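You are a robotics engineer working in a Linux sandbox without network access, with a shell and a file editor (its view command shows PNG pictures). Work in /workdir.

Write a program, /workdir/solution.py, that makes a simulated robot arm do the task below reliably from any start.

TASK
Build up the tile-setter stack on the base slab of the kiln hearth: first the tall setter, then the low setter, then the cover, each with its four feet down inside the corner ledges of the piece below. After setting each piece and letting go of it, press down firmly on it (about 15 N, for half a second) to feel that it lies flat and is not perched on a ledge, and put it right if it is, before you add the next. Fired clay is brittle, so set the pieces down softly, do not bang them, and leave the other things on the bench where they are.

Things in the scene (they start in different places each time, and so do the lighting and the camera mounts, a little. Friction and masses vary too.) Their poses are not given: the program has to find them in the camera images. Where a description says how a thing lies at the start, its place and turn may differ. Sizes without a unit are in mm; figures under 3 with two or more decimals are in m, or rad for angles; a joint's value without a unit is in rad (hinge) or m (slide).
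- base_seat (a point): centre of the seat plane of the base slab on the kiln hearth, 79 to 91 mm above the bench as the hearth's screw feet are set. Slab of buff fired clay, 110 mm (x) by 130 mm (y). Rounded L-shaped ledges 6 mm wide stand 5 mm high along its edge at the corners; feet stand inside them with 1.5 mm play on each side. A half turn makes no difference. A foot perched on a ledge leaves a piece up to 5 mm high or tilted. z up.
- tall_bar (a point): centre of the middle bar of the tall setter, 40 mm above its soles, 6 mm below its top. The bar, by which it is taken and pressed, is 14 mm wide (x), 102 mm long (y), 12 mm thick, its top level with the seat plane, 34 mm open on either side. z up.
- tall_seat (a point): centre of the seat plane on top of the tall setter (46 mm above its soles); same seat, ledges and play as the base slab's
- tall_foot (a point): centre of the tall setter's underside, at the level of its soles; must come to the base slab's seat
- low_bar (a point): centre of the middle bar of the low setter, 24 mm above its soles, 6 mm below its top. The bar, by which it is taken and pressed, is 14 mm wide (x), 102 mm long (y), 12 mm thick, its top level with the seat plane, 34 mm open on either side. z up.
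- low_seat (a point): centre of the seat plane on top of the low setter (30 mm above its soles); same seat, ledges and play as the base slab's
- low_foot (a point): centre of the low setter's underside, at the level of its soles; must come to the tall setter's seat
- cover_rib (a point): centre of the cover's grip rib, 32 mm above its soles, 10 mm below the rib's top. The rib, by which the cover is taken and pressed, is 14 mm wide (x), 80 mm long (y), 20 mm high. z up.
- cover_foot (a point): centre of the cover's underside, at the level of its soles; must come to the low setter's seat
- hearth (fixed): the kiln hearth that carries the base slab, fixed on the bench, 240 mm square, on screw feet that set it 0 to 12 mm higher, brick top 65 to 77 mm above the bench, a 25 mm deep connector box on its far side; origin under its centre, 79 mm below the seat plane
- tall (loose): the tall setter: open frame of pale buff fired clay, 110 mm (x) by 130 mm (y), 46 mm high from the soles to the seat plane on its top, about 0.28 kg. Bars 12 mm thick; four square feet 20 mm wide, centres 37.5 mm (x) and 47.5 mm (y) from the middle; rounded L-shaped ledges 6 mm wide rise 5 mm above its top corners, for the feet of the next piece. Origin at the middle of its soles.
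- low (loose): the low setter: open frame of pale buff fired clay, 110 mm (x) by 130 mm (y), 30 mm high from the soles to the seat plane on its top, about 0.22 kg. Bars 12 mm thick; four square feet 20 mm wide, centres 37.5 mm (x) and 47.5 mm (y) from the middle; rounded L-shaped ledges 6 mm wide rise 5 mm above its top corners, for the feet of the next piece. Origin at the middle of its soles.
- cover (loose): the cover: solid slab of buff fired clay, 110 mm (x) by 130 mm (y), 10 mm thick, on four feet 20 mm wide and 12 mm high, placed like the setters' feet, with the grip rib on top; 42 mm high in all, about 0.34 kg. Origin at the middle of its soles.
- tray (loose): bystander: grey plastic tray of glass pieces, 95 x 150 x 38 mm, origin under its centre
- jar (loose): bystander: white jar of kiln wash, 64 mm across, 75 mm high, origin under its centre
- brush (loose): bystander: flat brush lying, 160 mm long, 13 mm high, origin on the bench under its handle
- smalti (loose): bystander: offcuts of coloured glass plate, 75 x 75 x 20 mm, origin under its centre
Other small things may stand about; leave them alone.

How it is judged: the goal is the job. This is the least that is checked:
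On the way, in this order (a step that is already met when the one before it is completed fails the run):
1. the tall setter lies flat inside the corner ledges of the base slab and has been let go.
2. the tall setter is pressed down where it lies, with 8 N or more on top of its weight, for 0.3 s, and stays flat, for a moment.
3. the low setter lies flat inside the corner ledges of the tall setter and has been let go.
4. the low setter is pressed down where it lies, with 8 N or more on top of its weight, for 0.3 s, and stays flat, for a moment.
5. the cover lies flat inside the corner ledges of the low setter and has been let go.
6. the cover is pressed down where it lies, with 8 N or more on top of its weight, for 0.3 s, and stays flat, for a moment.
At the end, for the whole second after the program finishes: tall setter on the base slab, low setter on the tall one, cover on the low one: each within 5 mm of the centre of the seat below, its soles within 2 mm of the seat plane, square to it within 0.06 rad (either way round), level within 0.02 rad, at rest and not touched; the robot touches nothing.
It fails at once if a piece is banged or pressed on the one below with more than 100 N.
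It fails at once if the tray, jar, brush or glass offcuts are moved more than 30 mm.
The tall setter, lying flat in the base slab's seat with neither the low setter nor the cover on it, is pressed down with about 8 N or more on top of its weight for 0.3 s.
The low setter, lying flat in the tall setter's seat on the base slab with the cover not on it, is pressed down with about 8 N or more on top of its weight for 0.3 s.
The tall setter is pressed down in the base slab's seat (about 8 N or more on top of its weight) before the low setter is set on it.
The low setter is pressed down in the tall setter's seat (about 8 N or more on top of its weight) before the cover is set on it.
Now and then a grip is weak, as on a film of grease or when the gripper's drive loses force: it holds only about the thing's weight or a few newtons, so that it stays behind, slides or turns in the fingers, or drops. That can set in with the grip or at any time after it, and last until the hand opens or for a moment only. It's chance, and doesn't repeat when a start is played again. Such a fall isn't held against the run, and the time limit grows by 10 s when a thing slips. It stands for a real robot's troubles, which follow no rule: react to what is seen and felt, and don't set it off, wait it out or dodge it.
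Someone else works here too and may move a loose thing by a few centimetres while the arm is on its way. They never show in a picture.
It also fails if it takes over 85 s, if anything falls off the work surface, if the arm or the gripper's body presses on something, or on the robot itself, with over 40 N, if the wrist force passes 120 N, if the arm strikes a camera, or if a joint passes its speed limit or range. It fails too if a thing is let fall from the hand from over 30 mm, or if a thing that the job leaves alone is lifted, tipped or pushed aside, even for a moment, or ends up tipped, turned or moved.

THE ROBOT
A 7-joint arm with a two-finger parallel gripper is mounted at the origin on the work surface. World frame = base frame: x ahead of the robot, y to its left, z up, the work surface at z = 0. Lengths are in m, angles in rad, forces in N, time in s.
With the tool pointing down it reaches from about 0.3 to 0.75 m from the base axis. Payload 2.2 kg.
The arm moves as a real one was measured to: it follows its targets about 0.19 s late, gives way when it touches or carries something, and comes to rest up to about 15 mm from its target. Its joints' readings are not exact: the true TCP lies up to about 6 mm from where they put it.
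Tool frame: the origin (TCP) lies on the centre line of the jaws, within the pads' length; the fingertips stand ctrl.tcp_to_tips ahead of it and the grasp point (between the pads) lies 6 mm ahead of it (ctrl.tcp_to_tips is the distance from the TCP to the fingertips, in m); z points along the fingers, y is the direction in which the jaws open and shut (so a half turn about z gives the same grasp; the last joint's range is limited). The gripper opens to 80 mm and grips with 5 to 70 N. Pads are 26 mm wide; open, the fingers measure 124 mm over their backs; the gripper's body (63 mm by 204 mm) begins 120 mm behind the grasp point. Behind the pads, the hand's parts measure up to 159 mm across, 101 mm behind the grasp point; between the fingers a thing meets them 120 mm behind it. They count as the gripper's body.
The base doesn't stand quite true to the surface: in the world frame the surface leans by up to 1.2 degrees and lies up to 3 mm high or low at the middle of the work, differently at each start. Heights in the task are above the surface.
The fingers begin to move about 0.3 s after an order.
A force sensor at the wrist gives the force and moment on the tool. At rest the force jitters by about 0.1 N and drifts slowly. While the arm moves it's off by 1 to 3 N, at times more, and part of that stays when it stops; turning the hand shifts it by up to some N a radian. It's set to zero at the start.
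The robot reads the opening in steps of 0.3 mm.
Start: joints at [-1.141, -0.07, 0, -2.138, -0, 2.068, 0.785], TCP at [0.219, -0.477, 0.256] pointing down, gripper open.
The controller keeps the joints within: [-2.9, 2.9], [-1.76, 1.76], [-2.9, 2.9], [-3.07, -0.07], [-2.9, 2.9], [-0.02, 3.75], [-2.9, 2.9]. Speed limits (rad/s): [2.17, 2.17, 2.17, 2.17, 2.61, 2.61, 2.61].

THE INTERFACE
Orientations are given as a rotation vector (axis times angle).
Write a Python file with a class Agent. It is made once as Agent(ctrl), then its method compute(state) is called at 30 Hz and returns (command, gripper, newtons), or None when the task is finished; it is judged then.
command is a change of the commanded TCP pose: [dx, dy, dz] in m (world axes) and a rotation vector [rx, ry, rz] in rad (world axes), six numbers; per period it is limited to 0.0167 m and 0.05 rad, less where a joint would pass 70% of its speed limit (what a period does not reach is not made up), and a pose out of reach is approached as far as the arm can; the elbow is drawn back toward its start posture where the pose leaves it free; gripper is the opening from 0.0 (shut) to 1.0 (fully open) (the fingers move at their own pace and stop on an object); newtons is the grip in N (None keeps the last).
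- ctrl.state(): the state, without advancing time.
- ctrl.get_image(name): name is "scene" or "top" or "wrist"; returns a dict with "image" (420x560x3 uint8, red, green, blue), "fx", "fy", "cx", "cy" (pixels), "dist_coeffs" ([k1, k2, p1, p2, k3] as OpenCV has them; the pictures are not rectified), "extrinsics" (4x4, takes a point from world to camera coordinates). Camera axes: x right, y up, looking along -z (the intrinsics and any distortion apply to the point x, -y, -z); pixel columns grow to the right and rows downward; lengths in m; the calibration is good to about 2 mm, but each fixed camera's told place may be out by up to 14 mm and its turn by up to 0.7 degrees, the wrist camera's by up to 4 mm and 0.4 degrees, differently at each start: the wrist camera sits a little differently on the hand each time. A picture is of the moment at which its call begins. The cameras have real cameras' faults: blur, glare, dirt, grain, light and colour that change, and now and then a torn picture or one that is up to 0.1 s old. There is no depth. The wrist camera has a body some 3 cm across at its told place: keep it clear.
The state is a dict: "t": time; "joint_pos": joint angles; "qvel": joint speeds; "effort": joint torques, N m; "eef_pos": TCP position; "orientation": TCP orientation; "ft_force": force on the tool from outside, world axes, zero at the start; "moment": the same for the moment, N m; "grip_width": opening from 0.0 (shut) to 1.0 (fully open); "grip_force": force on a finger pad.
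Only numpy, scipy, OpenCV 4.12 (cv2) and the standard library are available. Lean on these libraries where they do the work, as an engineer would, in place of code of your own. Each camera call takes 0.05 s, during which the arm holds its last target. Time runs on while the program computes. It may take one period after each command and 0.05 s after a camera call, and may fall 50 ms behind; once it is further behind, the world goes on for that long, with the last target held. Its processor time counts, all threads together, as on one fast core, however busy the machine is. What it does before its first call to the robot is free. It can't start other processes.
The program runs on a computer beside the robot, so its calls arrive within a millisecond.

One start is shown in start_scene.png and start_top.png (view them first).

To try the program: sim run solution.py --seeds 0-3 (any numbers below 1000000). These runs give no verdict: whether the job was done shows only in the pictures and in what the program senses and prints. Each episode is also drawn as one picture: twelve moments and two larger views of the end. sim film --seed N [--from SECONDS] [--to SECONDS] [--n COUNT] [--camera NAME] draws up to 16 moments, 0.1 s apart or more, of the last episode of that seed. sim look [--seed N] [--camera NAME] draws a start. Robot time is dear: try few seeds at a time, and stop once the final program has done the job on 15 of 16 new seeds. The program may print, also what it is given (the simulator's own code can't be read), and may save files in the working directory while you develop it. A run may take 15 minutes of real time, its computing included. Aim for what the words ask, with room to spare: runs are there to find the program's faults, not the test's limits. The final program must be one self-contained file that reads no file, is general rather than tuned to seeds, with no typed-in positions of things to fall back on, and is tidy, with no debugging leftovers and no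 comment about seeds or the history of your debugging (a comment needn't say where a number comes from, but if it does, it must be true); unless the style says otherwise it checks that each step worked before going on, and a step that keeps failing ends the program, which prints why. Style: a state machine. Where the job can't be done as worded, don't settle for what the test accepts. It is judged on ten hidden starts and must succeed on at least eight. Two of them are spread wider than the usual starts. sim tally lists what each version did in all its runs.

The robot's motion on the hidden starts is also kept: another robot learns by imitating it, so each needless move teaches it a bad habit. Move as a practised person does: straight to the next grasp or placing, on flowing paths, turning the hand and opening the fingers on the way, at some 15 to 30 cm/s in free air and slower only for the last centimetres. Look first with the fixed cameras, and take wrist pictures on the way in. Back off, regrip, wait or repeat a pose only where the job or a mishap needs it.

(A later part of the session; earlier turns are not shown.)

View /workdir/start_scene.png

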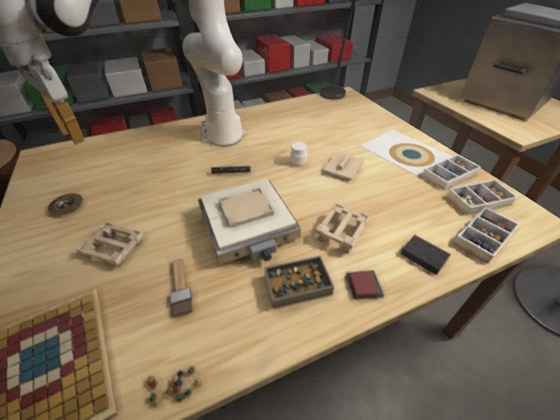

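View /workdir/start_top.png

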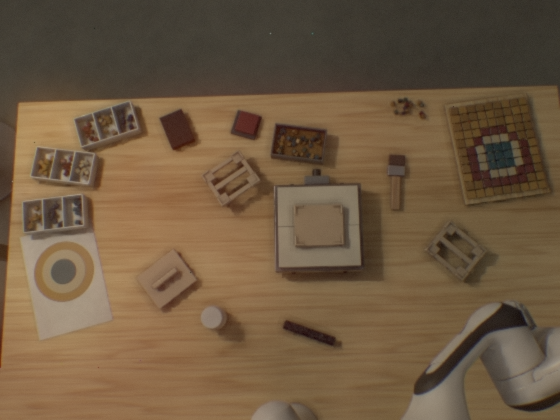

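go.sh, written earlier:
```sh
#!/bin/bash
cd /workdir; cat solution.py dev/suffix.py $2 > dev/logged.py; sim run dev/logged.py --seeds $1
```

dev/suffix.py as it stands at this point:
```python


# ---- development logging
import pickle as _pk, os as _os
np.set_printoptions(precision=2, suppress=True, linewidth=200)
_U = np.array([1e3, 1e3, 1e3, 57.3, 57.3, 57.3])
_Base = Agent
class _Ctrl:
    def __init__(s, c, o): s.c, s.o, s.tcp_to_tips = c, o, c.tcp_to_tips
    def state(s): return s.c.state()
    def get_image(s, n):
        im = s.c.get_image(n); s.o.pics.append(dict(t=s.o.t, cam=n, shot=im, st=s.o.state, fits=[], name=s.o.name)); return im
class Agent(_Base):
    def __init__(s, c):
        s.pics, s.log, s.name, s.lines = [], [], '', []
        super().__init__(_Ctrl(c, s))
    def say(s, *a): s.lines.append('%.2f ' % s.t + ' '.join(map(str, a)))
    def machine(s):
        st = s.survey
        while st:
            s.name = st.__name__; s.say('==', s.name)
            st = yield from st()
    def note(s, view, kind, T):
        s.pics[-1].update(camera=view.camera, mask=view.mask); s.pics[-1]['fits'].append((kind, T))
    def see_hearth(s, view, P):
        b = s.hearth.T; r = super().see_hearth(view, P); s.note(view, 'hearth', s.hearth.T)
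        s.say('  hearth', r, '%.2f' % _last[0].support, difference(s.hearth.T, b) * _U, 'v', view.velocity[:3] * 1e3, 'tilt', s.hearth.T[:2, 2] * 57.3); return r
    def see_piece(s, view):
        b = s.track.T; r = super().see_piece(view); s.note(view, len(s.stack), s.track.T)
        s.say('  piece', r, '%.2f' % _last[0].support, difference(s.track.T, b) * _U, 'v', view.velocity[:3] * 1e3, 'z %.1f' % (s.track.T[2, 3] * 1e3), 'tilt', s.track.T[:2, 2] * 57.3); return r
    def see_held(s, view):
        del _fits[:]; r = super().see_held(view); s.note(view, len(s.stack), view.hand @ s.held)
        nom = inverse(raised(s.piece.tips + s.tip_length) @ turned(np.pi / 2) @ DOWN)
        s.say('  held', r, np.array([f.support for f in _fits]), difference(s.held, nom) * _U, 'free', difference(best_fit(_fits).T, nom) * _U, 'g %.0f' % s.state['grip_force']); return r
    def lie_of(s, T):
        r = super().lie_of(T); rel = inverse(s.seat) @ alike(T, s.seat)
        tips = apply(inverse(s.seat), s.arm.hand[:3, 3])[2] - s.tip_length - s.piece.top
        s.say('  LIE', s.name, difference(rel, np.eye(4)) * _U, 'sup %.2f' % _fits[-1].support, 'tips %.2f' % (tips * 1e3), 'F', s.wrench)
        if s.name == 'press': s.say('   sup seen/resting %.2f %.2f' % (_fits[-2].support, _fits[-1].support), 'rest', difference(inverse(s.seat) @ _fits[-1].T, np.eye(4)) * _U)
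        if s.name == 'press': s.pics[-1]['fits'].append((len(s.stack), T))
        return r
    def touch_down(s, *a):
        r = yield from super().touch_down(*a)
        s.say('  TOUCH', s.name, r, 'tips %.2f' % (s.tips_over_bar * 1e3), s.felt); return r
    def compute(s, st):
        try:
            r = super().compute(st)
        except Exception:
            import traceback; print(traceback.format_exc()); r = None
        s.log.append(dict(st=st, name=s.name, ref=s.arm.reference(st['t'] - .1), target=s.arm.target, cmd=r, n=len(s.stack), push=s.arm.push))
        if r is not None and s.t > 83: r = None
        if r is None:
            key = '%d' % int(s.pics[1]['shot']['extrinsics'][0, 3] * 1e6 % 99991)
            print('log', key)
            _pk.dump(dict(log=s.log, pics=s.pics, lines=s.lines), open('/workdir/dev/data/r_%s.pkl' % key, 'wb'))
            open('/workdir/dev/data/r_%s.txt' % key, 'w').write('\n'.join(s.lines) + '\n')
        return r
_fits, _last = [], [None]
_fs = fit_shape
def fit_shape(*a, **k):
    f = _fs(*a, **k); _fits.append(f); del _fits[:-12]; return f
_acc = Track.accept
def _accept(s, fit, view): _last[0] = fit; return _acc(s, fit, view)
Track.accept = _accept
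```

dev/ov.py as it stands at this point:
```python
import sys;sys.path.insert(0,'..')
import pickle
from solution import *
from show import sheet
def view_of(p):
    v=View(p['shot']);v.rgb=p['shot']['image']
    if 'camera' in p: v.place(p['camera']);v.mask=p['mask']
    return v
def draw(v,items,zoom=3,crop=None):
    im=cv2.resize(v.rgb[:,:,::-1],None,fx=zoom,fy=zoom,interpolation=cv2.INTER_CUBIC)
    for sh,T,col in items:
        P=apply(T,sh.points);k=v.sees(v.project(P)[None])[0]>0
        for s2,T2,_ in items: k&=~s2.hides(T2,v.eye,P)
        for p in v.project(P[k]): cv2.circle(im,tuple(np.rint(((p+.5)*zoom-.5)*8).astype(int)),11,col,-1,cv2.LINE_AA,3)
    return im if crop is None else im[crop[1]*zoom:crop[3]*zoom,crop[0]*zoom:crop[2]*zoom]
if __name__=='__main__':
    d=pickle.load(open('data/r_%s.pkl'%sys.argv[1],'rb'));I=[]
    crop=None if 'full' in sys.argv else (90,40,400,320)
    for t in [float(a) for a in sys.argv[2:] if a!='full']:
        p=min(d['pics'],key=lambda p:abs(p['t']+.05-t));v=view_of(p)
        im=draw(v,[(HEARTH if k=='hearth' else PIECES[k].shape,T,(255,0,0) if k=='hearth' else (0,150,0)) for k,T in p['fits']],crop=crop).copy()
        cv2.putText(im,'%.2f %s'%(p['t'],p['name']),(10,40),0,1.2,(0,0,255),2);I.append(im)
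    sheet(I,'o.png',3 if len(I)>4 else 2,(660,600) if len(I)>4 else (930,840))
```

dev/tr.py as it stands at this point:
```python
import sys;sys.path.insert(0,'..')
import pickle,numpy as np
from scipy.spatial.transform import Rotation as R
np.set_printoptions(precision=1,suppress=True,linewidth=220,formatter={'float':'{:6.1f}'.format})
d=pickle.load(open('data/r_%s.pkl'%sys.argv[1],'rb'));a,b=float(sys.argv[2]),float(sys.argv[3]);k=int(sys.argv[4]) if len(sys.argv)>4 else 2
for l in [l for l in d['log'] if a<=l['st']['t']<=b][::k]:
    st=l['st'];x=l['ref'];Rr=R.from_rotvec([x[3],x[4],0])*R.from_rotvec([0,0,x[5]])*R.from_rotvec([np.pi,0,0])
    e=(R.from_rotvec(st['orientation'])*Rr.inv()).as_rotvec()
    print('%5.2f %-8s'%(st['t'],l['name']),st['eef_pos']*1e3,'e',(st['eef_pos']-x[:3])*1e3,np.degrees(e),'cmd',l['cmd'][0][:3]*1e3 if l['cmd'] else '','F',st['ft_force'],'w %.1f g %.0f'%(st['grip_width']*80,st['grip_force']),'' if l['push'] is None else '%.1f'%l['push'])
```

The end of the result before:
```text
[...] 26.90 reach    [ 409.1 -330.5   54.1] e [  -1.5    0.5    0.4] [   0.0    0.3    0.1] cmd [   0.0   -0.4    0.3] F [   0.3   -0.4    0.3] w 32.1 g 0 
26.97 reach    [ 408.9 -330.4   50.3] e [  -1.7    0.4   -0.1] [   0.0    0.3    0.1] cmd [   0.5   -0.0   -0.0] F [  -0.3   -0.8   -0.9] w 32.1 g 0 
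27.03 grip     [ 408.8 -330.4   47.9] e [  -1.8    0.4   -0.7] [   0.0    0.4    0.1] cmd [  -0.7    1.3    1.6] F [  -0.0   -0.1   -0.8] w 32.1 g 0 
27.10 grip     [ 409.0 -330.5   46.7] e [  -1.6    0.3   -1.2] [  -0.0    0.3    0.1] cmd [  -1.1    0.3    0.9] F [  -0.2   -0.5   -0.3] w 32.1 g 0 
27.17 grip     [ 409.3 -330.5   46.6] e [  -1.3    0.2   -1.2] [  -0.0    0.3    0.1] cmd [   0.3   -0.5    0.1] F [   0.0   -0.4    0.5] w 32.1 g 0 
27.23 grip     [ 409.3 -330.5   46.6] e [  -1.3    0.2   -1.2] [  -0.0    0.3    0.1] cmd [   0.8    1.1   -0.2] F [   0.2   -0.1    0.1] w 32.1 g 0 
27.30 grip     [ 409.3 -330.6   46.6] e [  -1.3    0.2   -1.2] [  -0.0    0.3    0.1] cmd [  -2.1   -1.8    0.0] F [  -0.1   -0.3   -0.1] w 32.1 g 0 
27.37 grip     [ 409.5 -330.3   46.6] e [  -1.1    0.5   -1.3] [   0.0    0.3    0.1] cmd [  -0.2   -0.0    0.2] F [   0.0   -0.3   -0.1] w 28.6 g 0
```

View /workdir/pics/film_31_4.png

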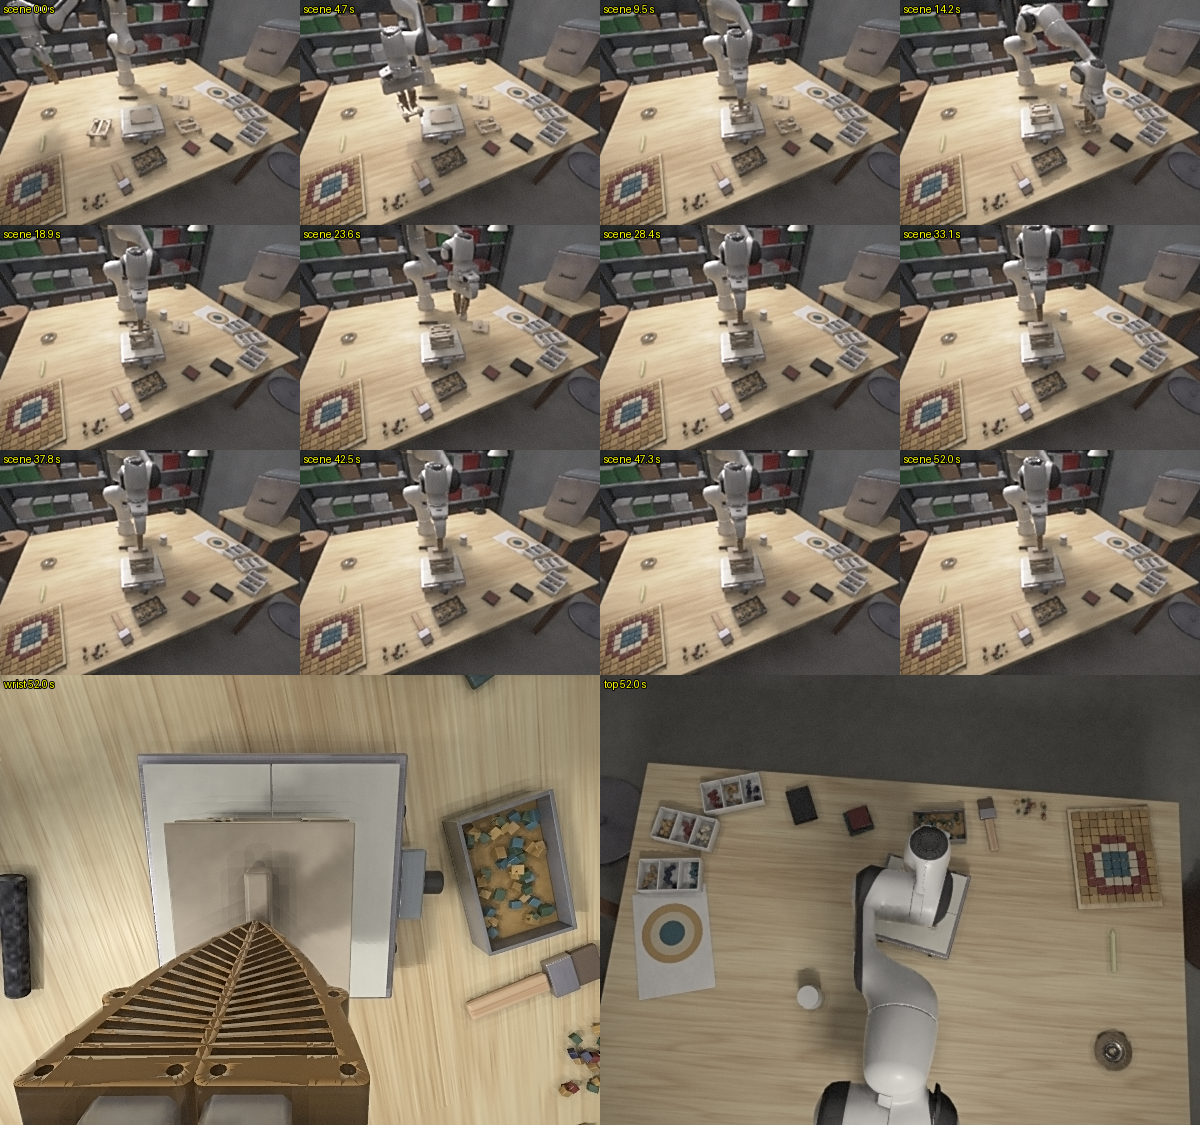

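```bash
cd /workdir; rm dev/data/r_67677.pkl; python3 - <<'E'
s=open('/workdir/dev/suffix.py').read()
a=s.index("            _pk.dump(");b=s.index("        return r\n_fits")
s=s[:a]+"""            open('/workdir/dev/data/r_%s.txt' % key, 'w').write('\\n'.join(s.lines) + '\\n')
            for i in range(0, len(s.pics), 50):
                _pk.dump(s.pics[i:i + 50], open('/workdir/dev/data/r_%s.pics%d' % (key, i // 50), 'wb'))
            _pk.dump(dict(log=s.log, parts=(len(s.pics) + 49) // 50, lines=s.lines), open('/workdir/dev/data/r_%s.pkl' % key, 'wb'))
"""+s[b:]
open('/workdir/dev/suffix.py','w').write(s)
s=open('/workdir/dev/ov.py').read()
s=s.replace("def view_of(p):","""def load(f):
    d=pickle.load(open(f,'rb'))
    if 'parts' in d: d['pics']=[p for i in range(d['parts']) for p in pickle.load(open(f[:-3]+'pics%d'%i,'rb'))]
    return d
def view_of(p):""").replace("d=pickle.load(open('data/r_%s.pkl'%sys.argv[1],'rb'))","d=load('data/r_%s.pkl'%sys.argv[1])")
open('/workdir/dev/ov.py','w').write(s)
E
cd dev; python3 tr.py 54379 17.6 18.9 1 | cut -c1-175; cd ..; dev/go.sh 4; grep -E "LIE|TOUCH|sup seen" dev/data/r_67677.txt
```

```text
17.62 carry    [ 510.5  -25.2  176.5] e [  -1.4   -2.1    1.2] [  -0.2    0.0   -0.5] cmd [   1.3   -1.8    0.9] F [   0.2    0.0   -2.3] w 11.4 g 45 
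17.65 carry    [ 510.7  -24.9  175.7] e [  -1.1   -1.8    0.9] [  -0.2    0.0   -0.4] cmd [  -1.2   -1.1    1.6] F [   0.3   -0.2   -2.6] w 11.4 g 45 
17.68 carry    [ 510.9  -24.8  175.1] e [  -1.0   -1.7    0.6] [  -0.2    0.1   -0.4] cmd [  -1.5    0.2    1.1] F [   0.3   -0.2   -2.7] w 11.4 g 45 
17.72 carry    [ 510.9  -24.7  174.6] e [  -0.9   -1.6    0.3] [  -0.2    0.1   -0.4] cmd [  -0.5    0.2    0.6] F [   0.3   -0.1   -2.8] w 11.4 g 45 
17.75 set_down [ 510.9  -24.6  174.3] e [  -1.0   -1.5   -0.0] [  -0.2    0.1   -0.4] cmd [   0.8    0.5   -0.8] F [   0.1    0.0   -2.6] w 11.4 g 45 
17.83 set_down [ 510.9  -24.3  174.2] e [  -1.0   -1.3   -0.3] [  -0.2    0.1   -0.4] cmd [   1.5   -0.8   -2.1] F [   0.1   -0.3   -2.9] w 11.4 g 45 
17.87 set_down [ 511.1  -24.0  174.3] e [  -0.9   -1.1   -0.3] [  -0.2    0.1   -0.4] cmd [   1.1    1.2   -2.5] F [  -0.1   -0.1   -2.9] w 11.4 g 45 
17.90 set_down [ 511.2  -23.7  174.5] e [  -0.7   -0.8   -0.2] [  -0.2    0.0   -0.4] cmd [  -1.0    0.5   -1.6] F [   0.2    0.1   -2.5] w 11.4 g 45 
17.93 set_down [ 511.4  -23.5  174.6] e [  -0.6   -0.6   -0.1] [  -0.1    0.0   -0.3] cmd [  -1.0    0.3   -1.4] F [   0.3    0.3   -2.1] w 11.4 g 45 
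17.97 set_down [ 511.4  -23.3  174.6] e [  -0.6   -0.4   -0.0] [  -0.1    0.0   -0.3] cmd [  -0.1    0.6   -1.0] F [   0.3    0.1   -2.1] w 11.4 g 45 
18.00 set_down [ 511.4  -23.3  174.5] e [  -0.6   -0.4    0.1] [  -0.1    0.0   -0.3] cmd [  -0.5    0.8   -0.9] F [   0.0    0.1   -1.8] w 11.4 g 45 
18.03 set_down [ 511.5  -23.3  174.4] e [  -0.5   -0.4    0.2] [  -0.1    0.0   -0.3] cmd [  -0.5    0.2   -0.8] F [  -0.0   -0.1   -1.9] w 11.4 g 45 
18.07 set_down [ 511.7  -23.3  174.1] e [  -0.4   -0.4    0.4] [  -0.1   -0.0   -0.3] cmd [  -0.3    0.6   -0.7] F [   0.0   -0.1   -1.9] w 11.4 g 45 
18.10 set_down [ 511.9  -23.4  173.7] e [  -0.2   -0.4    0.6] [  -0.1   -0.0   -0.3] cmd [  -0.3   -0.3   -0.8] F [   0.0   -0.1   -2.3] w 11.4 g 45 
18.13 set_down [ 512.1  -23.3  173.1] e [   0.0   -0.4    0.8] [  -0.1   -0.0   -0.3] cmd [  -0.1   -0.4   -0.8] F [  -0.3   -0.2   -2.5] w 11.4 g 45 
18.17 set_down [ 512.2  -23.2  172.5] e [   0.1   -0.3    0.8] [  -0.2   -0.0   -0.3] cmd [   0.1   -0.2   -0.7] F [   0.1    0.0   -2.2] w 11.4 g 45 
18.20 set_down [ 512.3  -23.1  171.7] e [   0.2   -0.2    0.8] [  -0.2   -0.0   -0.3] cmd [   0.1    0.0   -0.6] F [   0.3   -0.4   -2.0] w 11.4 g 45 
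18.23 set_down [ 512.2  -23.0  170.9] e [   0.1   -0.1    0.7] [  -0.2   -0.0   -0.3] cmd [   0.1   -0.2   -0.7] F [   0.0   -0.1   -1.9] w 11.4 g 45 
18.27 set_down [ 512.2  -22.9  170.0] e [   0.1    0.0    0.5] [  -0.2   -0.0   -0.3] cmd [   0.1    0.0   -0.6] F [   0.4   -0.3   -2.0] w 11.4 g 45 
18.30 set_down [ 512.2  -22.8  169.0] e [   0.0    0.1    0.4] [  -0.1    0.0   -0.3] cmd [  -0.0   -0.0   -0.7] F [   0.0   -0.3   -2.3] w 11.4 g 45 
18.33 set_down [ 512.1  -22.8  168.1] e [  -0.0    0.1    0.2] [  -0.1    0.0   -0.3] cmd [   0.0   -0.0   -0.7] F [  -0.4   -0.0   -2.5] w 11.4 g 45 
18.37 set_down [ 512.1  -22.9  167.3] e [  -0.1   -0.0    0.0] [  -0.1    0.0   -0.3] cmd [   0.1    0.4   -0.8] F [  -0.4    0.1   -2.3] w 11.4 g 45 
18.40 set_down [ 512.0  -23.1  166.4] e [  -0.1   -0.2   -0.1] [  -0.1    0.0   -0.2] cmd [   0.1    0.3   -0.7] F [  -0.0   -0.1   -2.1] w 11.4 g 45 
18.43 set_down [ 512.0  -23.2  165.7] e [  -0.1   -0.4   -0.1] [  -0.1    0.0   -0.2] cmd [  -0.0    0.0   -0.8] F [  -0.2   -0.2   -1.9] w 11.4 g 45 
18.47 set_down [ 512.0  -23.4  164.9] e [  -0.1   -0.6   -0.1] [  -0.1    0.0   -0.2] cmd [  -0.0    0.3   -0.8] F [  -0.3    0.0   -2.2] w 11.4 g 45 
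18.50 set_down [ 512.0  -23.5  164.2] e [  -0.1   -0.7   -0.1] [  -0.1    0.0   -0.2] cmd [   0.0   -0.1   -0.7] F [   0.1   -0.2   -2.2] w 11.4 g 45 
18.53 set_down [ 512.1  -23.5  163.5] e [  -0.1   -0.7   -0.1] [  -0.1    0.0   -0.2] cmd [  -0.1   -0.1   -0.8] F [   0.2    0.1   -2.0] w 11.4 g 45 
18.57 set_down [ 512.1  -23.5  162.8] e [  -0.1   -0.7   -0.0] [  -0.1    0.0   -0.2] cmd [   0.0   -0.2   -0.7] F [  -0.4   -0.1   -2.3] w 11.4 g 45 
18.60 set_down [ 512.1  -23.4  162.1] e [  -0.0   -0.6   -0.0] [  -0.1    0.0   -0.2] cmd [   0.0   -0.1   -0.7] F [   0.1   -0.4   -2.6] w 11.4 g 45 
18.63 set_down [ 512.2  -23.2  161.4] e [  -0.0   -0.4    0.0] [  -0.1    0.0   -0.2] cmd [  -0.0   -0.2   -0.7] F [   0.1   -0.2   -2.4] w 11.4 g 45 
18.67 set_down [ 512.2  -23.1  160.7] e [  -0.0   -0.4    0.0] [  -0.1    0.0   -0.2] cmd [   0.2    0.2   -0.3] F [   0.3   -0.0   -2.6] w 11.4 g 45 
18.70 set_down [ 512.2  -23.1  160.0] e [   0.0    0.0    0.0] [  -0.0   -0.0   -0.0] cmd [  -4.0   -2.1    3.1] F [  -4.9   -0.1   12.9] w 11.4 g 45 0.5
18.73 set_down [ 512.5  -23.1  160.1] e [   0.3    0.0    0.1] [   0.0   -0.1    0.0] cmd [  -1.0    0.1    0.5] F [   0.1   -0.0   -0.5] w 11.4 g 45 0.5
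18.77 set_down [ 512.7  -23.1  160.1] e [   0.4    0.0    0.1] [   0.0   -0.1    0.0] cmd [   0.2   -0.2   -0.0] F [  -0.2   -0.2   -0.6] w 11.4 g 45 0.5
18.80 release  [ 512.7  -23.1  160.1] e [   0.5   -0.0    0.1] [   0.0   -0.1    0.0] cmd [  -0.0    0.1   -0.0] F [   0.2    0.1   -0.2] w 11.4 g 45 0.5
18.88 release  [ 512.7  -23.1  160.1] e [   0.5   -0.0    0.1] [   0.0   -0.1    0.0] cmd [   0.3    0.1   -0.1] F [   0.0    0.2   -0.2] w 11.4 g 45 0.5
seed 4: ran (49.81 s, 0.91 s of it while the program computed)
  peaks (forces smoothed over 0.04 s; joint_speed as a share of its limit): {'wrist_N': 16.72, 'joint_speed': 0.4}
  printed:
    10.9 s: the tall setter is pressed and lies flat.
    19.6 s: the low setter is pressed and lies flat.
    28.9 s: the cover does not lie flat; trying again.
    35.4 s: the cover does not lie flat; trying again.
    42.0 s: the cover does not lie flat; trying again.
    Stopped at 48.5 s: the cover does not lie flat, 4 times.
    log 67677
seed 4 drawn, picture: /workdir/pics/film_32_4.png
1 run
7.84   TOUCH set_down True tips -24.33 [-0.38 -0.18  3.23 -0.    0.29  0.  ]
7.99   LIE set_down [ 0.68 -0.72 -0.29 -0.07 -0.04  0.3 ] sup 0.82 tips -24.05 F [ 0.04  0.85  2.36  0.07  0.4  -0.  ]
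9.89   TOUCH press True tips -0.85 [-2.24  0.11  6.57  0.08  0.56 -0.01]
10.74   LIE press [ 1.17  0.28 -1.25  0.55 -0.21  0.23] sup 0.67 tips -2.46 F [ 0.72  0.32 16.69 -0.12 -0.01  0.01]
10.74    sup seen/resting 0.69 0.67 rest [ 1.04 -0.08 -0.06 -0.   -0.01  0.06]
16.51   TOUCH set_down True tips -22.41 [0.1  0.47 2.81 0.17 0.   0.02]
16.66   LIE set_down [ 0.82 -0.03 -0.86 -0.08 -0.14 -0.08] sup 0.78 tips -23.75 F [ 0.35  0.41  1.12 -0.01  0.23  0.02]
18.59   TOUCH press True tips -1.82 [-1.98  0.3   5.83  0.06  0.53 -0.01]
19.44   LIE press [ 0.38 -0.17 -0.25 -0.04 -0.38  0.05] sup 0.68 tips -0.91 F [ 0.25  0.1  15.86 -0.16  0.13  0.  ]
19.44    sup seen/resting 0.68 0.68 rest [ 0.22 -0.12 -0.02 -0.   -0.01  0.06]
25.89   TOUCH set_down True tips -17.84 [ 0.57 -0.2   2.96  0.06  0.05  0.01]
26.04   LIE set_down [ 0.34 -0.68 -0.47 -0.08  0.02 -0.12] sup 0.75 tips -17.89 F [ 0.21  0.32  1.21 -0.02  0.38  0.01]
27.88   TOUCH press True tips -0.03 [-1.04  0.    4.34  0.01  0.27 -0.01]
28.73   LIE press [ 0.36 -0.38 -0.18  0.13  0.16 -0.07] sup 0.80 tips -0.43 F [ 0.13 -0.34 15.71 -0.21  0.2   0.01]
28.73    sup seen/resting 0.80 0.80 rest [ 0.4  -0.42 -0.01  0.    0.   -0.07]
32.41   TOUCH set_down True tips -16.75 [-3.58  1.04 11.99  0.23  1.42 -0.03]
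32.56   LIE set_down [ 0.04 -0.39 -0.26 -0.11 -0.03 -0.11] sup 0.75 tips -16.67 F [ 0.27  0.16 -0.41 -0.13  0.29 -0.  ]
34.39   TOUCH press True tips 0.01 [-1.26 -0.15  3.5   0.01  0.23 -0.  ]
35.24   LIE press [ 0.22 -0.38 -0.31 -0.05  0.36 -0.12] sup 0.75 tips -0.53 F [ 0.27  0.   15.23 -0.19  0.18  0.  ]
35.24    sup seen/resting 0.77 0.75 rest [ 0.33 -0.36 -0.03 -0.    0.01 -0.12]
38.99   TOUCH set_down True tips -16.56 [-0.12 -0.14  2.7  -0.06  0.26  0.  ]
39.14   LIE set_down [ 0.09 -0.69 -0.31 -0.15  0.    0.05] sup 0.76 tips -16.54 F [ 0.27  0.24 -0.03 -0.11  0.31  0.  ]
40.98   TOUCH press True tips 0.02 [-0.58  0.45  3.35  0.04  0.2   0.  ]
41.83   LIE press [ 0.18 -0.22 -0.42  0.04  0.32  0.08] sup 0.75 tips -0.50 F [ 0.63  0.11 15.26 -0.15  0.13  0.02]
41.83    sup seen/resting 0.77 0.75 rest [ 0.25 -0.39 -0.04 -0.    0.01 -0.  ]
45.51   TOUCH set_down True tips -16.59 [-3.02  0.03  9.56 -0.03  1.3  -0.01]
45.66   LIE set_down [ 0.06 -0.96 -0.15 -0.2  -0.01  0.05] sup 0.76 tips -16.51 F [-0.06  0.25 -0.15 -0.09  0.35  0.01]
47.49   TOUCH press True tips 0.03 [-0.79 -0.12  2.85  0.01  0.22 -0.  ]
48.34   LIE press [ 0.12 -0.7  -0.32  0.13  0.3   0.08] sup 0.78 tips -0.46 F [ 0.38  0.41 15.28 -0.13  0.14  0.01]
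48.34    sup seen/resting 0.79 0.78 rest [ 0.19 -0.7  -0.03  0.    0.01  0.05]
```

```bash
cd /workdir/dev; cat > fe.py <<'E'
import pickle,glob,numpy as np
np.set_printoptions(precision=2,suppress=True,linewidth=200)
for f in sorted(glob.glob('data/r_*.pkl')):
    L=pickle.load(open(f,'rb'))['log'];out=[];gmin=45
    for i,l in enumerate(L[1:],1):
        if l['name']=='press' and l['push'] is not None and L[i-1]['push'] is None:
            off=[46,76,118,0][l['n']];z=lambda k:L[min(i+k,len(L)-1)]['st']['eef_pos'][2]*1e3-off
            out.append((z(0),z(4),z(22)))
        if l['name'] in('carry','set_down'): gmin=min(gmin,l['st']['grip_force'])
    if len(out)>1: o=np.array(out);print(f[5:],'min grip %.0f'%gmin,*(o-o[0,0]))
E
python3 fe.py
```

```text
r_33458.pkl min grip 45 [ 0.   -0.09 -0.84] [-0.05  0.02 -0.81] [-0.06  0.02 -0.79]
r_37168.pkl min grip 45 [ 0.    0.08 -0.76] [ 0.17  0.17 -0.73] [ 0.22  0.22 -0.67]
r_40546.pkl min grip 22 [ 0.   -0.01 -1.6 ] [ 0.01  0.06 -1.61] [ 0.32  0.06 -1.53]
r_54379.pkl min grip 45 [ 0.    0.11 -0.7 ] [ 0.28  0.19 -0.64] [-0.22 -0.28 -2.09]
r_658.pkl min grip 45 [ 0.   -0.16 -0.87] [-0.17 -0.08 -0.84] [-0.1  -0.   -0.81]
r_67677.pkl min grip 45 [ 0.    0.06 -0.86] [ 0.1   0.18 -0.77] [ 0.25  0.18 -0.74] [ 0.3   0.19 -0.71] [ 0.32  0.2  -0.7 ] [ 0.3   0.19 -0.71]
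r_70744.pkl min grip 45 [ 0.    0.14 -0.78] [ 0.02  0.17 -0.75] [ 0.03  0.19 -0.72]
r_91198.pkl min grip 14 [ 0.   -0.11 -0.85] [-0.39 -0.57 -2.16] [-0.38 -0.46 -2.09]
```

```bash
cd /workdir && wc -l solution.py && sed -n 1,520p solution.py
```

```bash
cd /workdir && sed -n 520,900p solution.py
```

```bash
cd /workdir && sed -n 900,1400p solution.py; cat dev/suffix.py dev/go.sh dev/ed.py
```

```text
1283 solution.py
"""Stack the tall setter, the low setter and the cover on the kiln hearth's base slab.

The fixed cameras give first poses. On the way in, edge models of the pieces and the
hearth are fitted to wrist pictures, so that the held piece and its seat are measured by
the same camera. The hand follows overlapping smooth strokes. The job is a state machine:

    survey -> reach -> grip -> carry -> set_down -> release -> press -> reach ... -> withdraw

A lost or dropped piece leads to `search`, a perched one back to `carry` or `reach`.
"""

import itertools
from collections import Counter, namedtuple
from functools import cache, partial

import cv2
import numpy as np
from scipy.spatial.distance import cdist
from scipy.spatial.transform import Rotation

cv2.setNumThreads(1)

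MM = 1e-3
PERIOD = 1 / 30
UP = np.array([0, 0, 1.0, 0, 0, 0])


# ------------------------------------------------------------------ poses

def pose(position=(0, 0, 0), rotvec=(0, 0, 0)):
    T = np.eye(4)
    T[:3, :3] = cv2.Rodrigues(np.array(rotvec, float))[0]
    T[:3, 3] = position
    return T


def raised(height):
    return pose((0, 0, height))


def turned(yaw):
    return pose(rotvec=(0, 0, yaw))


inverse = np.linalg.inv
norm = np.linalg.norm
DOWN = pose(rotvec=(np.pi, 0, 0))


def moved(T, twist):
    """T shifted, and turned about its own origin, by a twist in the outer axes."""
    out = pose(T[:3, 3] + twist[:3], twist[3:])
    out[:3, :3] = out[:3, :3] @ T[:3, :3]
    return out


def difference(A, B):
    """The twist that moves B to A."""
    return np.r_[A[:3, 3] - B[:3, 3], Rotation.from_matrix(A[:3, :3] @ B[:3, :3].T).as_rotvec()]


def apply(T, points):
    return points @ T[:3, :3].T + T[:3, 3]


def yaw_of(T):
    return np.arctan2(T[1, 0], T[0, 0])


def tilt_of(T):
    return np.arccos(min(T[2, 2], 1.0))


def wrapped(angle, period=2 * np.pi):
    return (angle + period / 2) % period - period / 2


def alike(T, reference):
    """T or its half turn, whichever is nearer the reference."""
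    return T if T[:3, 0] @ reference[:3, 0] >= 0 else T @ turned(np.pi)


def hand_pose(x):
    """The hand's pose from its coordinates: position, lean about x and y, and yaw."""
    return pose(x[:3], (x[3], x[4], 0)) @ turned(x[5]) @ DOWN


def coordinates(hand, near_yaw):
    axis = np.cross([0, 0, 1], -hand[:3, 2])
    lean = axis / np.sinc(np.arccos(min(-hand[2, 2], 1.0)) / np.pi)
    yaw = yaw_of(pose(rotvec=-lean) @ hand)
    return np.r_[hand[:3, 3], lean[:2], near_yaw + wrapped(yaw - near_yaw)]


def spread(shift, turn):
    """Covariance of a pose from standard deviations in mm and degrees along x, y and z."""
    return np.diag(np.r_[np.ones(3) * shift * MM, np.ones(3) * np.radians(turn)] ** 2)


# ------------------------------------------------------------------ shapes (in mm)

class Shape:
    """Edge segments, sampled as points, and the boxes that can hide them."""

    def __init__(self, segments, boxes=(), step=5.0):
        points, along = [], []
        for a, b in np.array(segments, float):
            count = max(1, round(norm(b - a) / step))
            points.append(a + (b - a) * (np.arange(count)[:, None] + 0.5) / count)
            along.append(np.tile((b - a) / norm(b - a), (count, 1)))
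        self.points, self.along, self.step = np.vstack(points) * MM, np.vstack(along), step * MM
        self.boxes = (np.reshape(boxes, (-1, 3, 2)) * MM).astype(np.float32)

    @classmethod
    def of_boxes(cls, boxes, rounded=(), step=5.0):
        """The outer edges of a union of boxes. Rounded parts hide edges but give none."""
        bevel = 0.25
        solid = np.array([*boxes, *rounded], float)
        segments, outward = [], []
        for box, axis, i, j in itertools.product(solid[:len(boxes)], range(3), (0, 1), (0, 1)):
            a, b = (k for k in range(3) if k != axis)
            stations = np.linspace(*box[axis], max(1, round(np.ptp(box[axis]) / step)) + 1)
            ends = np.empty((len(stations), 3))
            ends[:, axis], ends[:, a], ends[:, b] = stations, box[a, i], box[b, j]
            segments += list(itertools.pairwise(ends))
            outward += [(np.eye(3)[a] * (2 * i - 1), np.eye(3)[b] * (2 * j - 1))] * (len(ends) - 1)
        segments, (u, v) = np.array(segments), np.swapaxes(outward, 0, 1)
        probes = (segments.mean(1) + 0.2 * np.array([u + v, u - v, v - u]))[:, :, None]
        buried = ((probes > solid[..., 0]) & (probes < solid[..., 1])).all(3).any(2).any(0)
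        segments -= bevel * (u + v)[:, None]
        return cls(segments[~buried], solid + np.array([1.25, -1.25]) * bevel, step)

    def hides(self, T, eye, points):
        """Which of the points this shape, at pose T, hides from the eye."""
        to_shape = inverse(T)
        eye = apply(to_shape, eye).astype(np.float32)
        rays = apply(to_shape, points).astype(np.float32) - eye
        rays[rays == 0] = 1e-9
        enter, leave = 0.0, 1.0
        for k in range(3):
            t0, t1 = (self.boxes[:, k].T[..., None] - eye[k]) / rays[:, k]
            enter, leave = np.maximum(enter, np.minimum(t0, t1)), np.minimum(leave, np.maximum(t0, t1))
        return (enter < leave).any(0)


def mirrored(x, y, z):
    """A box given by its three ranges, with its mirror images in x and y."""
    return sorted({(tuple(sorted((sx * x[0], sx * x[1]))), tuple(sorted((sy * y[0], sy * y[1]))), z)
                   for sx in (1, -1) for sy in (1, -1)})


def ledges(z):
    return (mirrored((48.5, 55.5), (38, 65.5), (z, z + 4))
            + mirrored((28, 55.5), (58.5, 65.5), (z, z + 4)))


def feet(height):
    return mirrored((27.5, 47.5), (37.5, 57.5), (0, height))


def setter(height):
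    z = (height - 12, height)
    frame = (mirrored((25, 55), (35, 65), z) + mirrored((41, 53), (-35, 35), z)
             + mirrored((-25, 25), (51, 63), z) + [((-7, 7), (-51, 51), z)])
    return Shape.of_boxes(frame + feet(z[0]), ledges(height))


COVER_SHAPE = Shape.of_boxes(
    [((-55, 55), (-65, 65), (12, 22)), ((-7, 7), (-40, 40), (22, 42))] + feet(12), step=4.0)

# Base slab, bricks and steel case, with the origin at the centre of the seat.
HEARTH = Shape.of_boxes([((-55, 55), (-65, 65), (-14, 0)), ((-109, 109), (-109, 109), (-32, -14)),
                         ((-120, 120), (-120, 120), (-70, -32))], ledges(0), step=7.0)
SEAT_HEIGHT = 85 * MM
BRICK_DEPTH = 14 * MM

# The outline of the fully open fingers as the wrist camera sees it, in the tool frame.
FINGER_OUTLINE = np.array([(-12.9, 40.3, -70), (-12.6, 40.3, 25), (12.9, 40.4, 25),
                           (12.9, 53.6, 0), (12.9, 65.9, -28), (12.9, 72.5, -50)])
OPEN_FINGERS = Shape([segment for side in (1, -1)
                      for segment in itertools.pairwise(FINGER_OUTLINE * (1, side, 1))], step=3.0)
# A generous outline of one finger: x, distance outward from its pad, z.
FINGER = np.array([(x, y, z) for x in (-14.5, 14.5) for y, z in
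                   ((-1.5, 27), (4, 27), (24, -20), (42, -60), (44, -110), (-1.5, -110))]) * MM


# ------------------------------------------------------------------ pictures

class View:
    """A picture with its calibration, in a colour space where shadows count less than hue."""

    LOG = np.log(np.arange(256, dtype=np.float32) + 20)
    OPPONENT = np.array([[1 / 3, 1 / 3, 1 / 3], [2, -2, 0], [0, 1.5, -1.5]])

    def __init__(self, shot):
        self.focal, self.centre = np.array([shot["fx"], shot["fy"]]), np.array([shot["cx"], shot["cy"]])
        self.distortion = shot["dist_coeffs"]
        self.colour = cv2.transform(cv2.LUT(shot["image"], self.LOG), self.OPPONENT)
        self.mask = np.ones(self.colour.shape[:2], np.uint8)
        self.blurred = cache(partial(cv2.GaussianBlur, self.colour, (0, 0)))
        self.place(inverse(DOWN @ shot["extrinsics"]))

    def place(self, camera):
        self.camera, self.to_camera, self.eye = camera, inverse(camera), camera[:3, 3]

    def project(self, points):
        """Pixels of points; cv2.projectPoints is too slow for whole grids of them."""
        p = apply(self.to_camera, points)
        depth = np.maximum(p[..., 2], 1e-3)
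        x, y = np.clip(p[..., 0] / depth, -1.1, 1.1), np.clip(p[..., 1] / depth, -1.1, 1.1)
        k1, k2, p1, p2, k3 = self.distortion
        r2 = x * x + y * y
        radial = 1 + r2 * (k1 + r2 * (k2 + r2 * k3))
        u = x * radial + 2 * p1 * x * y + p2 * (r2 + 2 * x * x)
        v = y * radial + 2 * p2 * x * y + p1 * (r2 + 2 * y * y)
        return np.stack([u, v], -1) * self.focal + self.centre

    def colour_at(self, pixels):
        return cv2.remap(self.colour, pixels.astype(np.float32), None, cv2.INTER_LINEAR,
                         borderMode=cv2.BORDER_REPLICATE)

    def sees(self, pixels):
        return cv2.remap(self.mask, pixels.astype(np.float32), None, cv2.INTER_NEAREST)

    def blank(self, points):
        """Ignore the part of the picture covered by a convex body."""
        hull = cv2.convexHull(np.rint(self.project(points)).astype(np.int32))
        cv2.fillConvexPoly(self.mask, hull, 0)


class Edges:
    """The edge strength that a view shows across each visible edge point of a posed shape.

    It is sampled as far to either side as a pose with covariance cov can move the point.
    """

    def __init__(self, view, shape, T, others=(), cov=None):
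        points, along = apply(T, shape.points), shape.along @ T[:3, :3].T
        pixels = view.project(points)
        tangent = view.project(points + MM * along) - pixels
        length = norm(tangent, axis=1)
        scale = view.focal[0] / norm(points - view.eye, axis=1)
        keep = np.flatnonzero(view.sees(pixels[None])[0] & (length > 0.4 * MM * scale))
        for other, place in [(shape, T), *others]:
            keep = keep[~other.hides(place, view.eye, points[keep])]
        self.count = len(keep)
        self.usable = self.count >= 25
        if not self.usable:
            return
        points, pixels, tangent = points[keep], pixels[keep], tangent[keep]
        normal = tangent[:, ::-1] * [1, -1] / length[keep, None]

        # How far each point moves across its edge, in pixels, for a twist of the shape.
        shifts = view.project(points[:, None] + 1e-4 * np.eye(3)) - pixels[:, None]
        push = np.einsum("nki,ni->nk", shifts, normal) / 1e-4
        self.jacobian = np.hstack([push, np.cross(points - T[:3, 3], push)])

        # Parallel edges too close to tell apart show as one, midway between them.
        parallel = normal @ normal.T
        apart = normal @ pixels.T - (normal * pixels).sum(1)[:, None]
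        near = cdist(pixels, pixels) < 0.55 * shape.step * length[keep, None] / MM + 1
        twins = near & (np.abs(parallel) > 0.98) & (np.abs(apart) < 1.5)
        share = twins / twins.sum(1, keepdims=True)
        pixels = pixels + normal * (share * apart).sum(1, keepdims=True)
        self.jacobian = (share * np.sign(parallel)) @ self.jacobian

        doubt = 0 if cov is None else np.sqrt((self.jacobian @ cov * self.jacobian).sum(1).max())
        half = int(2 * min(6 + 2.6 * doubt, 70))
        self.offsets = np.arange(-half, half + 1) * 0.5
        across = pixels[:, None] + normal[:, None] * self.offsets[:, None]
        profile = sum(view.colour_at(across + s * tangent[:, None]) for s in (-1.7, 0, 1.7))
        slope = cv2.filter2D(profile, -1, np.array([[-1, -1, 0, 1, 1]]) / 9)
        slope = np.sqrt(cv2.transform(slope * slope, np.ones((1, 3)))) * view.sees(across)
        self.strength = slope / (slope + 0.03)
        left, mid, right = slope[:, :-2], slope[:, 1:-1], slope[:, 2:]
        crest = (mid > left) & (mid >= right)
        self.peak = np.where(crest, self.strength[:, 1:-1], 0)
        bend = np.where(crest, (left - mid) + (right - mid), -1)
        self.peak_at = self.offsets[1:-1] + 0.25 * (left - right) / bend

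    def candidates(self, cov, count):
        """The most promising distinct twists on a grid that spans the covariance."""
        root = np.linalg.cholesky(cov)
        _, pixels, axes = np.linalg.svd(self.jacobian @ root / np.sqrt(self.count), full_matrices=False)
        step = 1.2
        while np.prod(2 * (2.7 * pixels // step) + 1) > 12000:
            step *= 1.1
        ticks = [np.arange(-(n := 2.7 * size // step), n + 1) * step for size in pixels]
        grid = np.stack(np.meshgrid(*ticks), -1).reshape(-1, 6)
        unlikely = norm(grid / pixels, axis=1)
        grid, unlikely = grid[unlikely < 3], unlikely[unlikely < 3]
        twists = grid / pixels @ axes @ root.T

        index = np.rint(2 * (twists @ self.jacobian.T - self.offsets[0])).astype(np.int32)
        index = index.clip(0, len(self.offsets) - 1) + np.arange(self.count) * len(self.offsets)
        widened = cv2.dilate(self.strength, np.ones((1, 2 * int(step) - 1)))
        scores = widened.ravel()[index].mean(1) - 0.004 * unlikely ** 2
        chosen = []
        while len(chosen) < count and scores.max() > 0:
            chosen.append(twists[scores.argmax()])
            scores[norm(grid - grid[scores.argmax()], axis=1) < 1.8 * step] = 0
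        return chosen

    def solve(self, twist, widths, prior, back):
        """Robust least squares from a first twist; the prior pulls toward the twist `back`."""
        for width in widths:
            offset, weight = self.match(twist, width)
            weighted = self.jacobian.T * weight / PIXEL_NOISE ** 2
            information = prior + weighted @ self.jacobian
            twist = np.linalg.solve(information, weighted @ offset + prior @ back)
        return float(np.sqrt(self.match(twist, 1.0)[1]).mean()), twist, information

    def match(self, twist, width):
        """For each point, the offset of the edge that best suits the twist, and its weight."""
        miss = (self.peak_at - (self.jacobian @ twist)[:, None]) / width
        merit = (self.peak / (1 + miss * miss)) ** 2
        best = np.arange(self.count), merit.argmax(1)
        return self.peak_at[best], merit[best]


Fit = namedtuple("Fit", "T cov support")
PIXEL_NOISE = 1.2
GOOD_SUPPORT, SURE_SUPPORT = 0.45, 0.62


def fit_shape(view, shape, T, cov, others=(), start=None):
    """Fit a shape to a view, given a prior pose T with covariance cov and what may hide it.

    The prior's whole range is searched, unless there is a pose to `start` from.
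    The support, from 0 to 1, says how well the picture bears the result out.
    """
    prior, estimate = inverse(cov), T if start is None else start
    for wide, widths in ((start is None, (2.5, 2.0, 1.5, 1.2)), (False, (1.5, 1.0, 1.0, 1.0))):
        edges = Edges(view, shape, estimate, others, cov if wide else None)
        if not edges.usable:
            return Fit(T, cov, 0.0)
        back = difference(T, estimate)
        twists = [np.zeros(6)] + (edges.candidates(cov, 4) if wide else [])
        support, twist, information = max(
            (edges.solve(twist, widths, prior, back) for twist in twists),
            key=lambda result: result[0] - 0.004 * result[1] @ prior @ result[1])
        estimate = moved(estimate, twist)
    return Fit(estimate, inverse(information), support)


def best_fit(fits):
    return max(fits, key=lambda fit: fit.support)


CELL = 3 * MM
BENCH_GRID, LOCAL_GRID = (256, 480), (128, 128)
BENCH_CENTRE = pose((0.52, 0, 0))
REACH = (0.26, 0.82)


class Plan:
    """A view's edge directions on a grid laid in the xy plane of a pose."""

    def __init__(self, view, plane, grid):
        self.plane, self.grid = plane, grid
        self.xs, self.ys = (CELL * (np.arange(n) - n // 2) for n in grid)
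        points = apply(plane, np.stack(np.broadcast_arrays(self.xs[:, None], self.ys, 0.0), -1))
        radius = np.hypot(points[..., 0], points[..., 1])
        self.reachable = (radius > REACH[0]) & (radius < REACH[1])
        pixels = view.project(points)
        blur = max(0.5, 0.4 * CELL * view.focal[0] / norm(view.eye - plane[:3, 3]))
        flat = cv2.remap(view.blurred(round(blur, 1)), pixels.astype(np.float32), None, cv2.INTER_LINEAR)
        gx, gy = (cv2.Sobel(flat, -1, *order, scale=1 / 8) for order in ((0, 1), (1, 0)))
        xx, yy, xy = (cv2.transform(a, np.ones((1, 3))) for a in (gx * gx, gy * gy, gx * gy))
        weight = cv2.erode(view.sees(pixels), np.ones((5, 5))) / (xx + yy + 0.025 ** 2)
        field = cv2.merge([(xx - yy) * weight, 2 * xy * weight])
        self.spectrum = cv2.dft(field - cv2.GaussianBlur(field, (0, 0), 2.5))


class Stencil:
    """A shape's upper edges seen from above at a fan of turns, for finding it in a plan."""

    def __init__(self, shape, lowest, yaws, grids):
        upper = (shape.points[:, 2] > lowest - MM) & (shape.along[:, 2] == 0)
        along = shape.along[upper].repeat(5, axis=0)
        points = shape.points[upper].repeat(5, axis=0)
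        points += along * np.resize(np.linspace(-2, 2, 5) * MM, (len(along), 1))
        self.yaws, self.margin = yaws, int(norm(points[:, :2], axis=1).max() / CELL)
        self.spectra = {grid: [self.spectrum(points, along, yaw, grid) for yaw in yaws] for grid in grids}

    @staticmethod
    def spectrum(points, along, yaw, grid):
        cells = np.rint(2 * apply(turned(yaw), points)[:, :2] / CELL).astype(int) + grid
        normal = 2 * (np.arctan2(along[:, 1], along[:, 0]) + yaw) + np.pi
        fine = np.zeros((2 * grid[0], 2 * grid[1], 2), np.float32)
        np.add.at(fine, tuple(cells.T), np.c_[np.cos(normal), np.sin(normal)])
        drawn = cv2.GaussianBlur(fine, (0, 0), 1.2)[::2, ::2] * 4 / len(points)
        return cv2.dft(np.fft.ifftshift(drawn, (0, 1)))

    def scan(self, plan, count, depth):
        """The best matches within reach, as (score, pose with its origin `depth` below the plan)."""
        scores = [cv2.idft(cv2.mulSpectrums(plan.spectrum, spectrum, 0, conjB=True),
                           flags=cv2.DFT_SCALE)[..., 0] for spectrum in self.spectra[plan.grid]]
        inner = np.pad(np.ones(np.subtract(plan.grid, 2 * self.margin), bool), self.margin)
        best = np.where(inner & plan.reachable, np.max(scores, 0), -1)
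        matches = []
        for _ in range(count):
            _, score, _, (j, i) = cv2.minMaxLoc(best)
            yaw = self.yaws[np.argmax([s[i, j] for s in scores])]
            matches.append((score, plan.plane @ pose((plan.xs[i], plan.ys[j], -depth), (0, 0, yaw))))
            cv2.circle(best, (j, i), int(25 * MM / CELL), -1, -1)
        return matches


# top: height of the bar or rib; deck: of the large upper face; tips: of the fingertips
# in a grip; weight in N.
Piece = namedtuple("Piece", "name shape stencil top deck tips weight")
HALF_TURN = np.radians(np.arange(0, 180, 5))
LOW_SHAPE = setter(30)
SETTER_STENCIL = Stencil(LOW_SHAPE, 30 * MM, HALF_TURN, (BENCH_GRID, LOCAL_GRID))
COVER_STENCIL = Stencil(COVER_SHAPE, 22 * MM, HALF_TURN, (BENCH_GRID, LOCAL_GRID))
HEARTH_STENCIL = Stencil(HEARTH, -BRICK_DEPTH, np.radians(np.arange(-60, 61, 3)), (BENCH_GRID,))
TALL = Piece("tall setter", setter(46), SETTER_STENCIL, 46 * MM, 46 * MM, 23 * MM, 2.7)
LOW = Piece("low setter", LOW_SHAPE, SETTER_STENCIL, 30 * MM, 30 * MM, 8 * MM, 2.2)
COVER = Piece("cover", COVER_SHAPE, COVER_STENCIL, 42 * MM, 22 * MM, 26 * MM, 3.3)
PIECES = (TALL, LOW, COVER)


class Failure(Exception):
    """A step that cannot be put right."""


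def deck_colour(view, T, height):
    """Median and scatter of the colour on a slab's upper face."""
    points = np.stack(np.meshgrid([-42, -30, 30, 42], np.arange(-45, 46, 15), height / MM), -1)
    colours = view.colour_at(view.project(apply(T, points.reshape(1, -1, 3) * MM)))[0]
    median = np.median(colours, axis=0)
    return median, norm(colours - median, axis=1).mean()


def find_hearth(top, scene):
    """The seat's pose in the top view. The scene view is moved to agree with it."""
    plan = Plan(top, BENCH_CENTRE @ raised(SEAT_HEIGHT - BRICK_DEPTH), BENCH_GRID)
    score, T = HEARTH_STENCIL.scan(plan, 1, -BRICK_DEPTH)[0]
    if score < 0.1:
        return None
    T = fit_shape(top, HEARTH, T, spread((3, 3, 1), (0.3, 0.3, 1.5))).T
    seen = fit_shape(scene, HEARTH, T, spread((18, 18, 1), (0.3, 0.3, 1))).T
    scene.place(pose(T[:3, 3] - seen[:3, 3]) @ scene.camera)
    return T


def find_pieces(top, scene, hearth):
    """Poses of the three pieces on the bench, or None if they are not all to be seen."""
    mean_deck = np.mean([piece.deck for piece in PIECES])
    plan = Plan(top, BENCH_CENTRE @ raised(mean_deck), BENCH_GRID)
    taken = [(hearth, 0.15)]

    def free(T):
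        return all(norm(T[:2, 3] - other[:2, 3]) > gap for other, gap in taken)

    def refined(view, piece, T, doubt):
        return fit_shape(view, piece.shape, T, spread((doubt, doubt, 1), (0.3, 0.3, 2)))

    setters = []
    for score, T in SETTER_STENCIL.scan(plan, 8, mean_deck):
        if score > 0.12 and free(T) and len(setters) < 2:
            setters.append(T)
            taken.append((T, 0.1))
    clay = deck_colour(top, hearth, 0)[0]
    covers = []
    for score, T in COVER_STENCIL.scan(plan, 14, mean_deck):
        colour, scatter = deck_colour(top, T, COVER.deck)
        if score > 0.1 and free(T):
            covers.append((score - 0.5 * (norm((colour - clay)[1:]) + scatter), T))
    if len(setters) < 2 or not covers:
        return None

    # The setters look alike from above; the scene camera sees the length of their legs.
    options = [[refined(top, piece, T, 4) for piece in (TALL, LOW)] for T in setters]
    support = [[fit.support + refined(scene, piece, fit.T, 9).support
                for piece, fit in zip((TALL, LOW), fits)] for fits in options]
    tall = int(support[0][0] + support[1][1] < support[1][0] + support[0][1])
    cover = refined(top, COVER, max(covers, key=lambda match: match[0])[1], 4)
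    return [options[tall][0].T, options[1 - tall][1].T, cover.T]


def find_fallen(view, piece, centre, seat_height, others):
    """The best fit of a piece that lies anyhow near `centre`, but not where the others are."""
    def plausible(T):
        deck = apply(T, np.array([0, 0, piece.deck]))
        lowest = apply(T, piece.shape.points)[:, 2].min()
        return -15 * MM < lowest < seat_height + 20 * MM and all(
            norm(deck - apply(place, np.array([0, 0, other.deck]))) > 18 * MM for other, place in others)

    best = Fit(None, None, 0.0)
    for tilts in ((0,), (12, 24), (36, 48)):
        matches = []
        for tilt in np.radians(tilts):
            count = max(1, round(18 * np.sin(tilt) ** 0.8))
            for bearing, z in itertools.product(np.arange(count) * 2 * np.pi / count,
                                                np.arange(0, seat_height + 0.03, 0.025 if tilt else 0.012)):
                plane = pose((*centre, z + piece.deck), tilt * np.array([np.cos(bearing), np.sin(bearing), 0]))
                matches += piece.stencil.scan(Plan(view, plane, LOCAL_GRID), 2, piece.deck)
        ranked = (T for _, T in sorted(matches, key=lambda match: -match[0]) if plausible(T))
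        for T in itertools.islice(ranked, 8):
            fit = fit_shape(view, piece.shape, T, spread((4, 4, 10), (5, 5, 2.5)))
            fit = fit_shape(view, piece.shape, fit.T, spread((4, 4, 8), (4, 4, 2)))
            if plausible(fit.T):
                best = best_fit([best, fit])
        if best.support > SURE_SUPPORT:
            break
    return best


class Track:
    """A thing's pose as the wrist camera has it, which goes stale as the arm moves on."""

    def __init__(self, shape, T, cov):
        self.shape, self.T, self.cov = shape, T, cov
        self.seen_from, self.seen_at, self.smear = None, -np.inf, np.zeros((6, 6))

    def prior(self, view):
        cov = self.cov + self.smear + self.smear_in(view)
        if self.seen_from is None:
```

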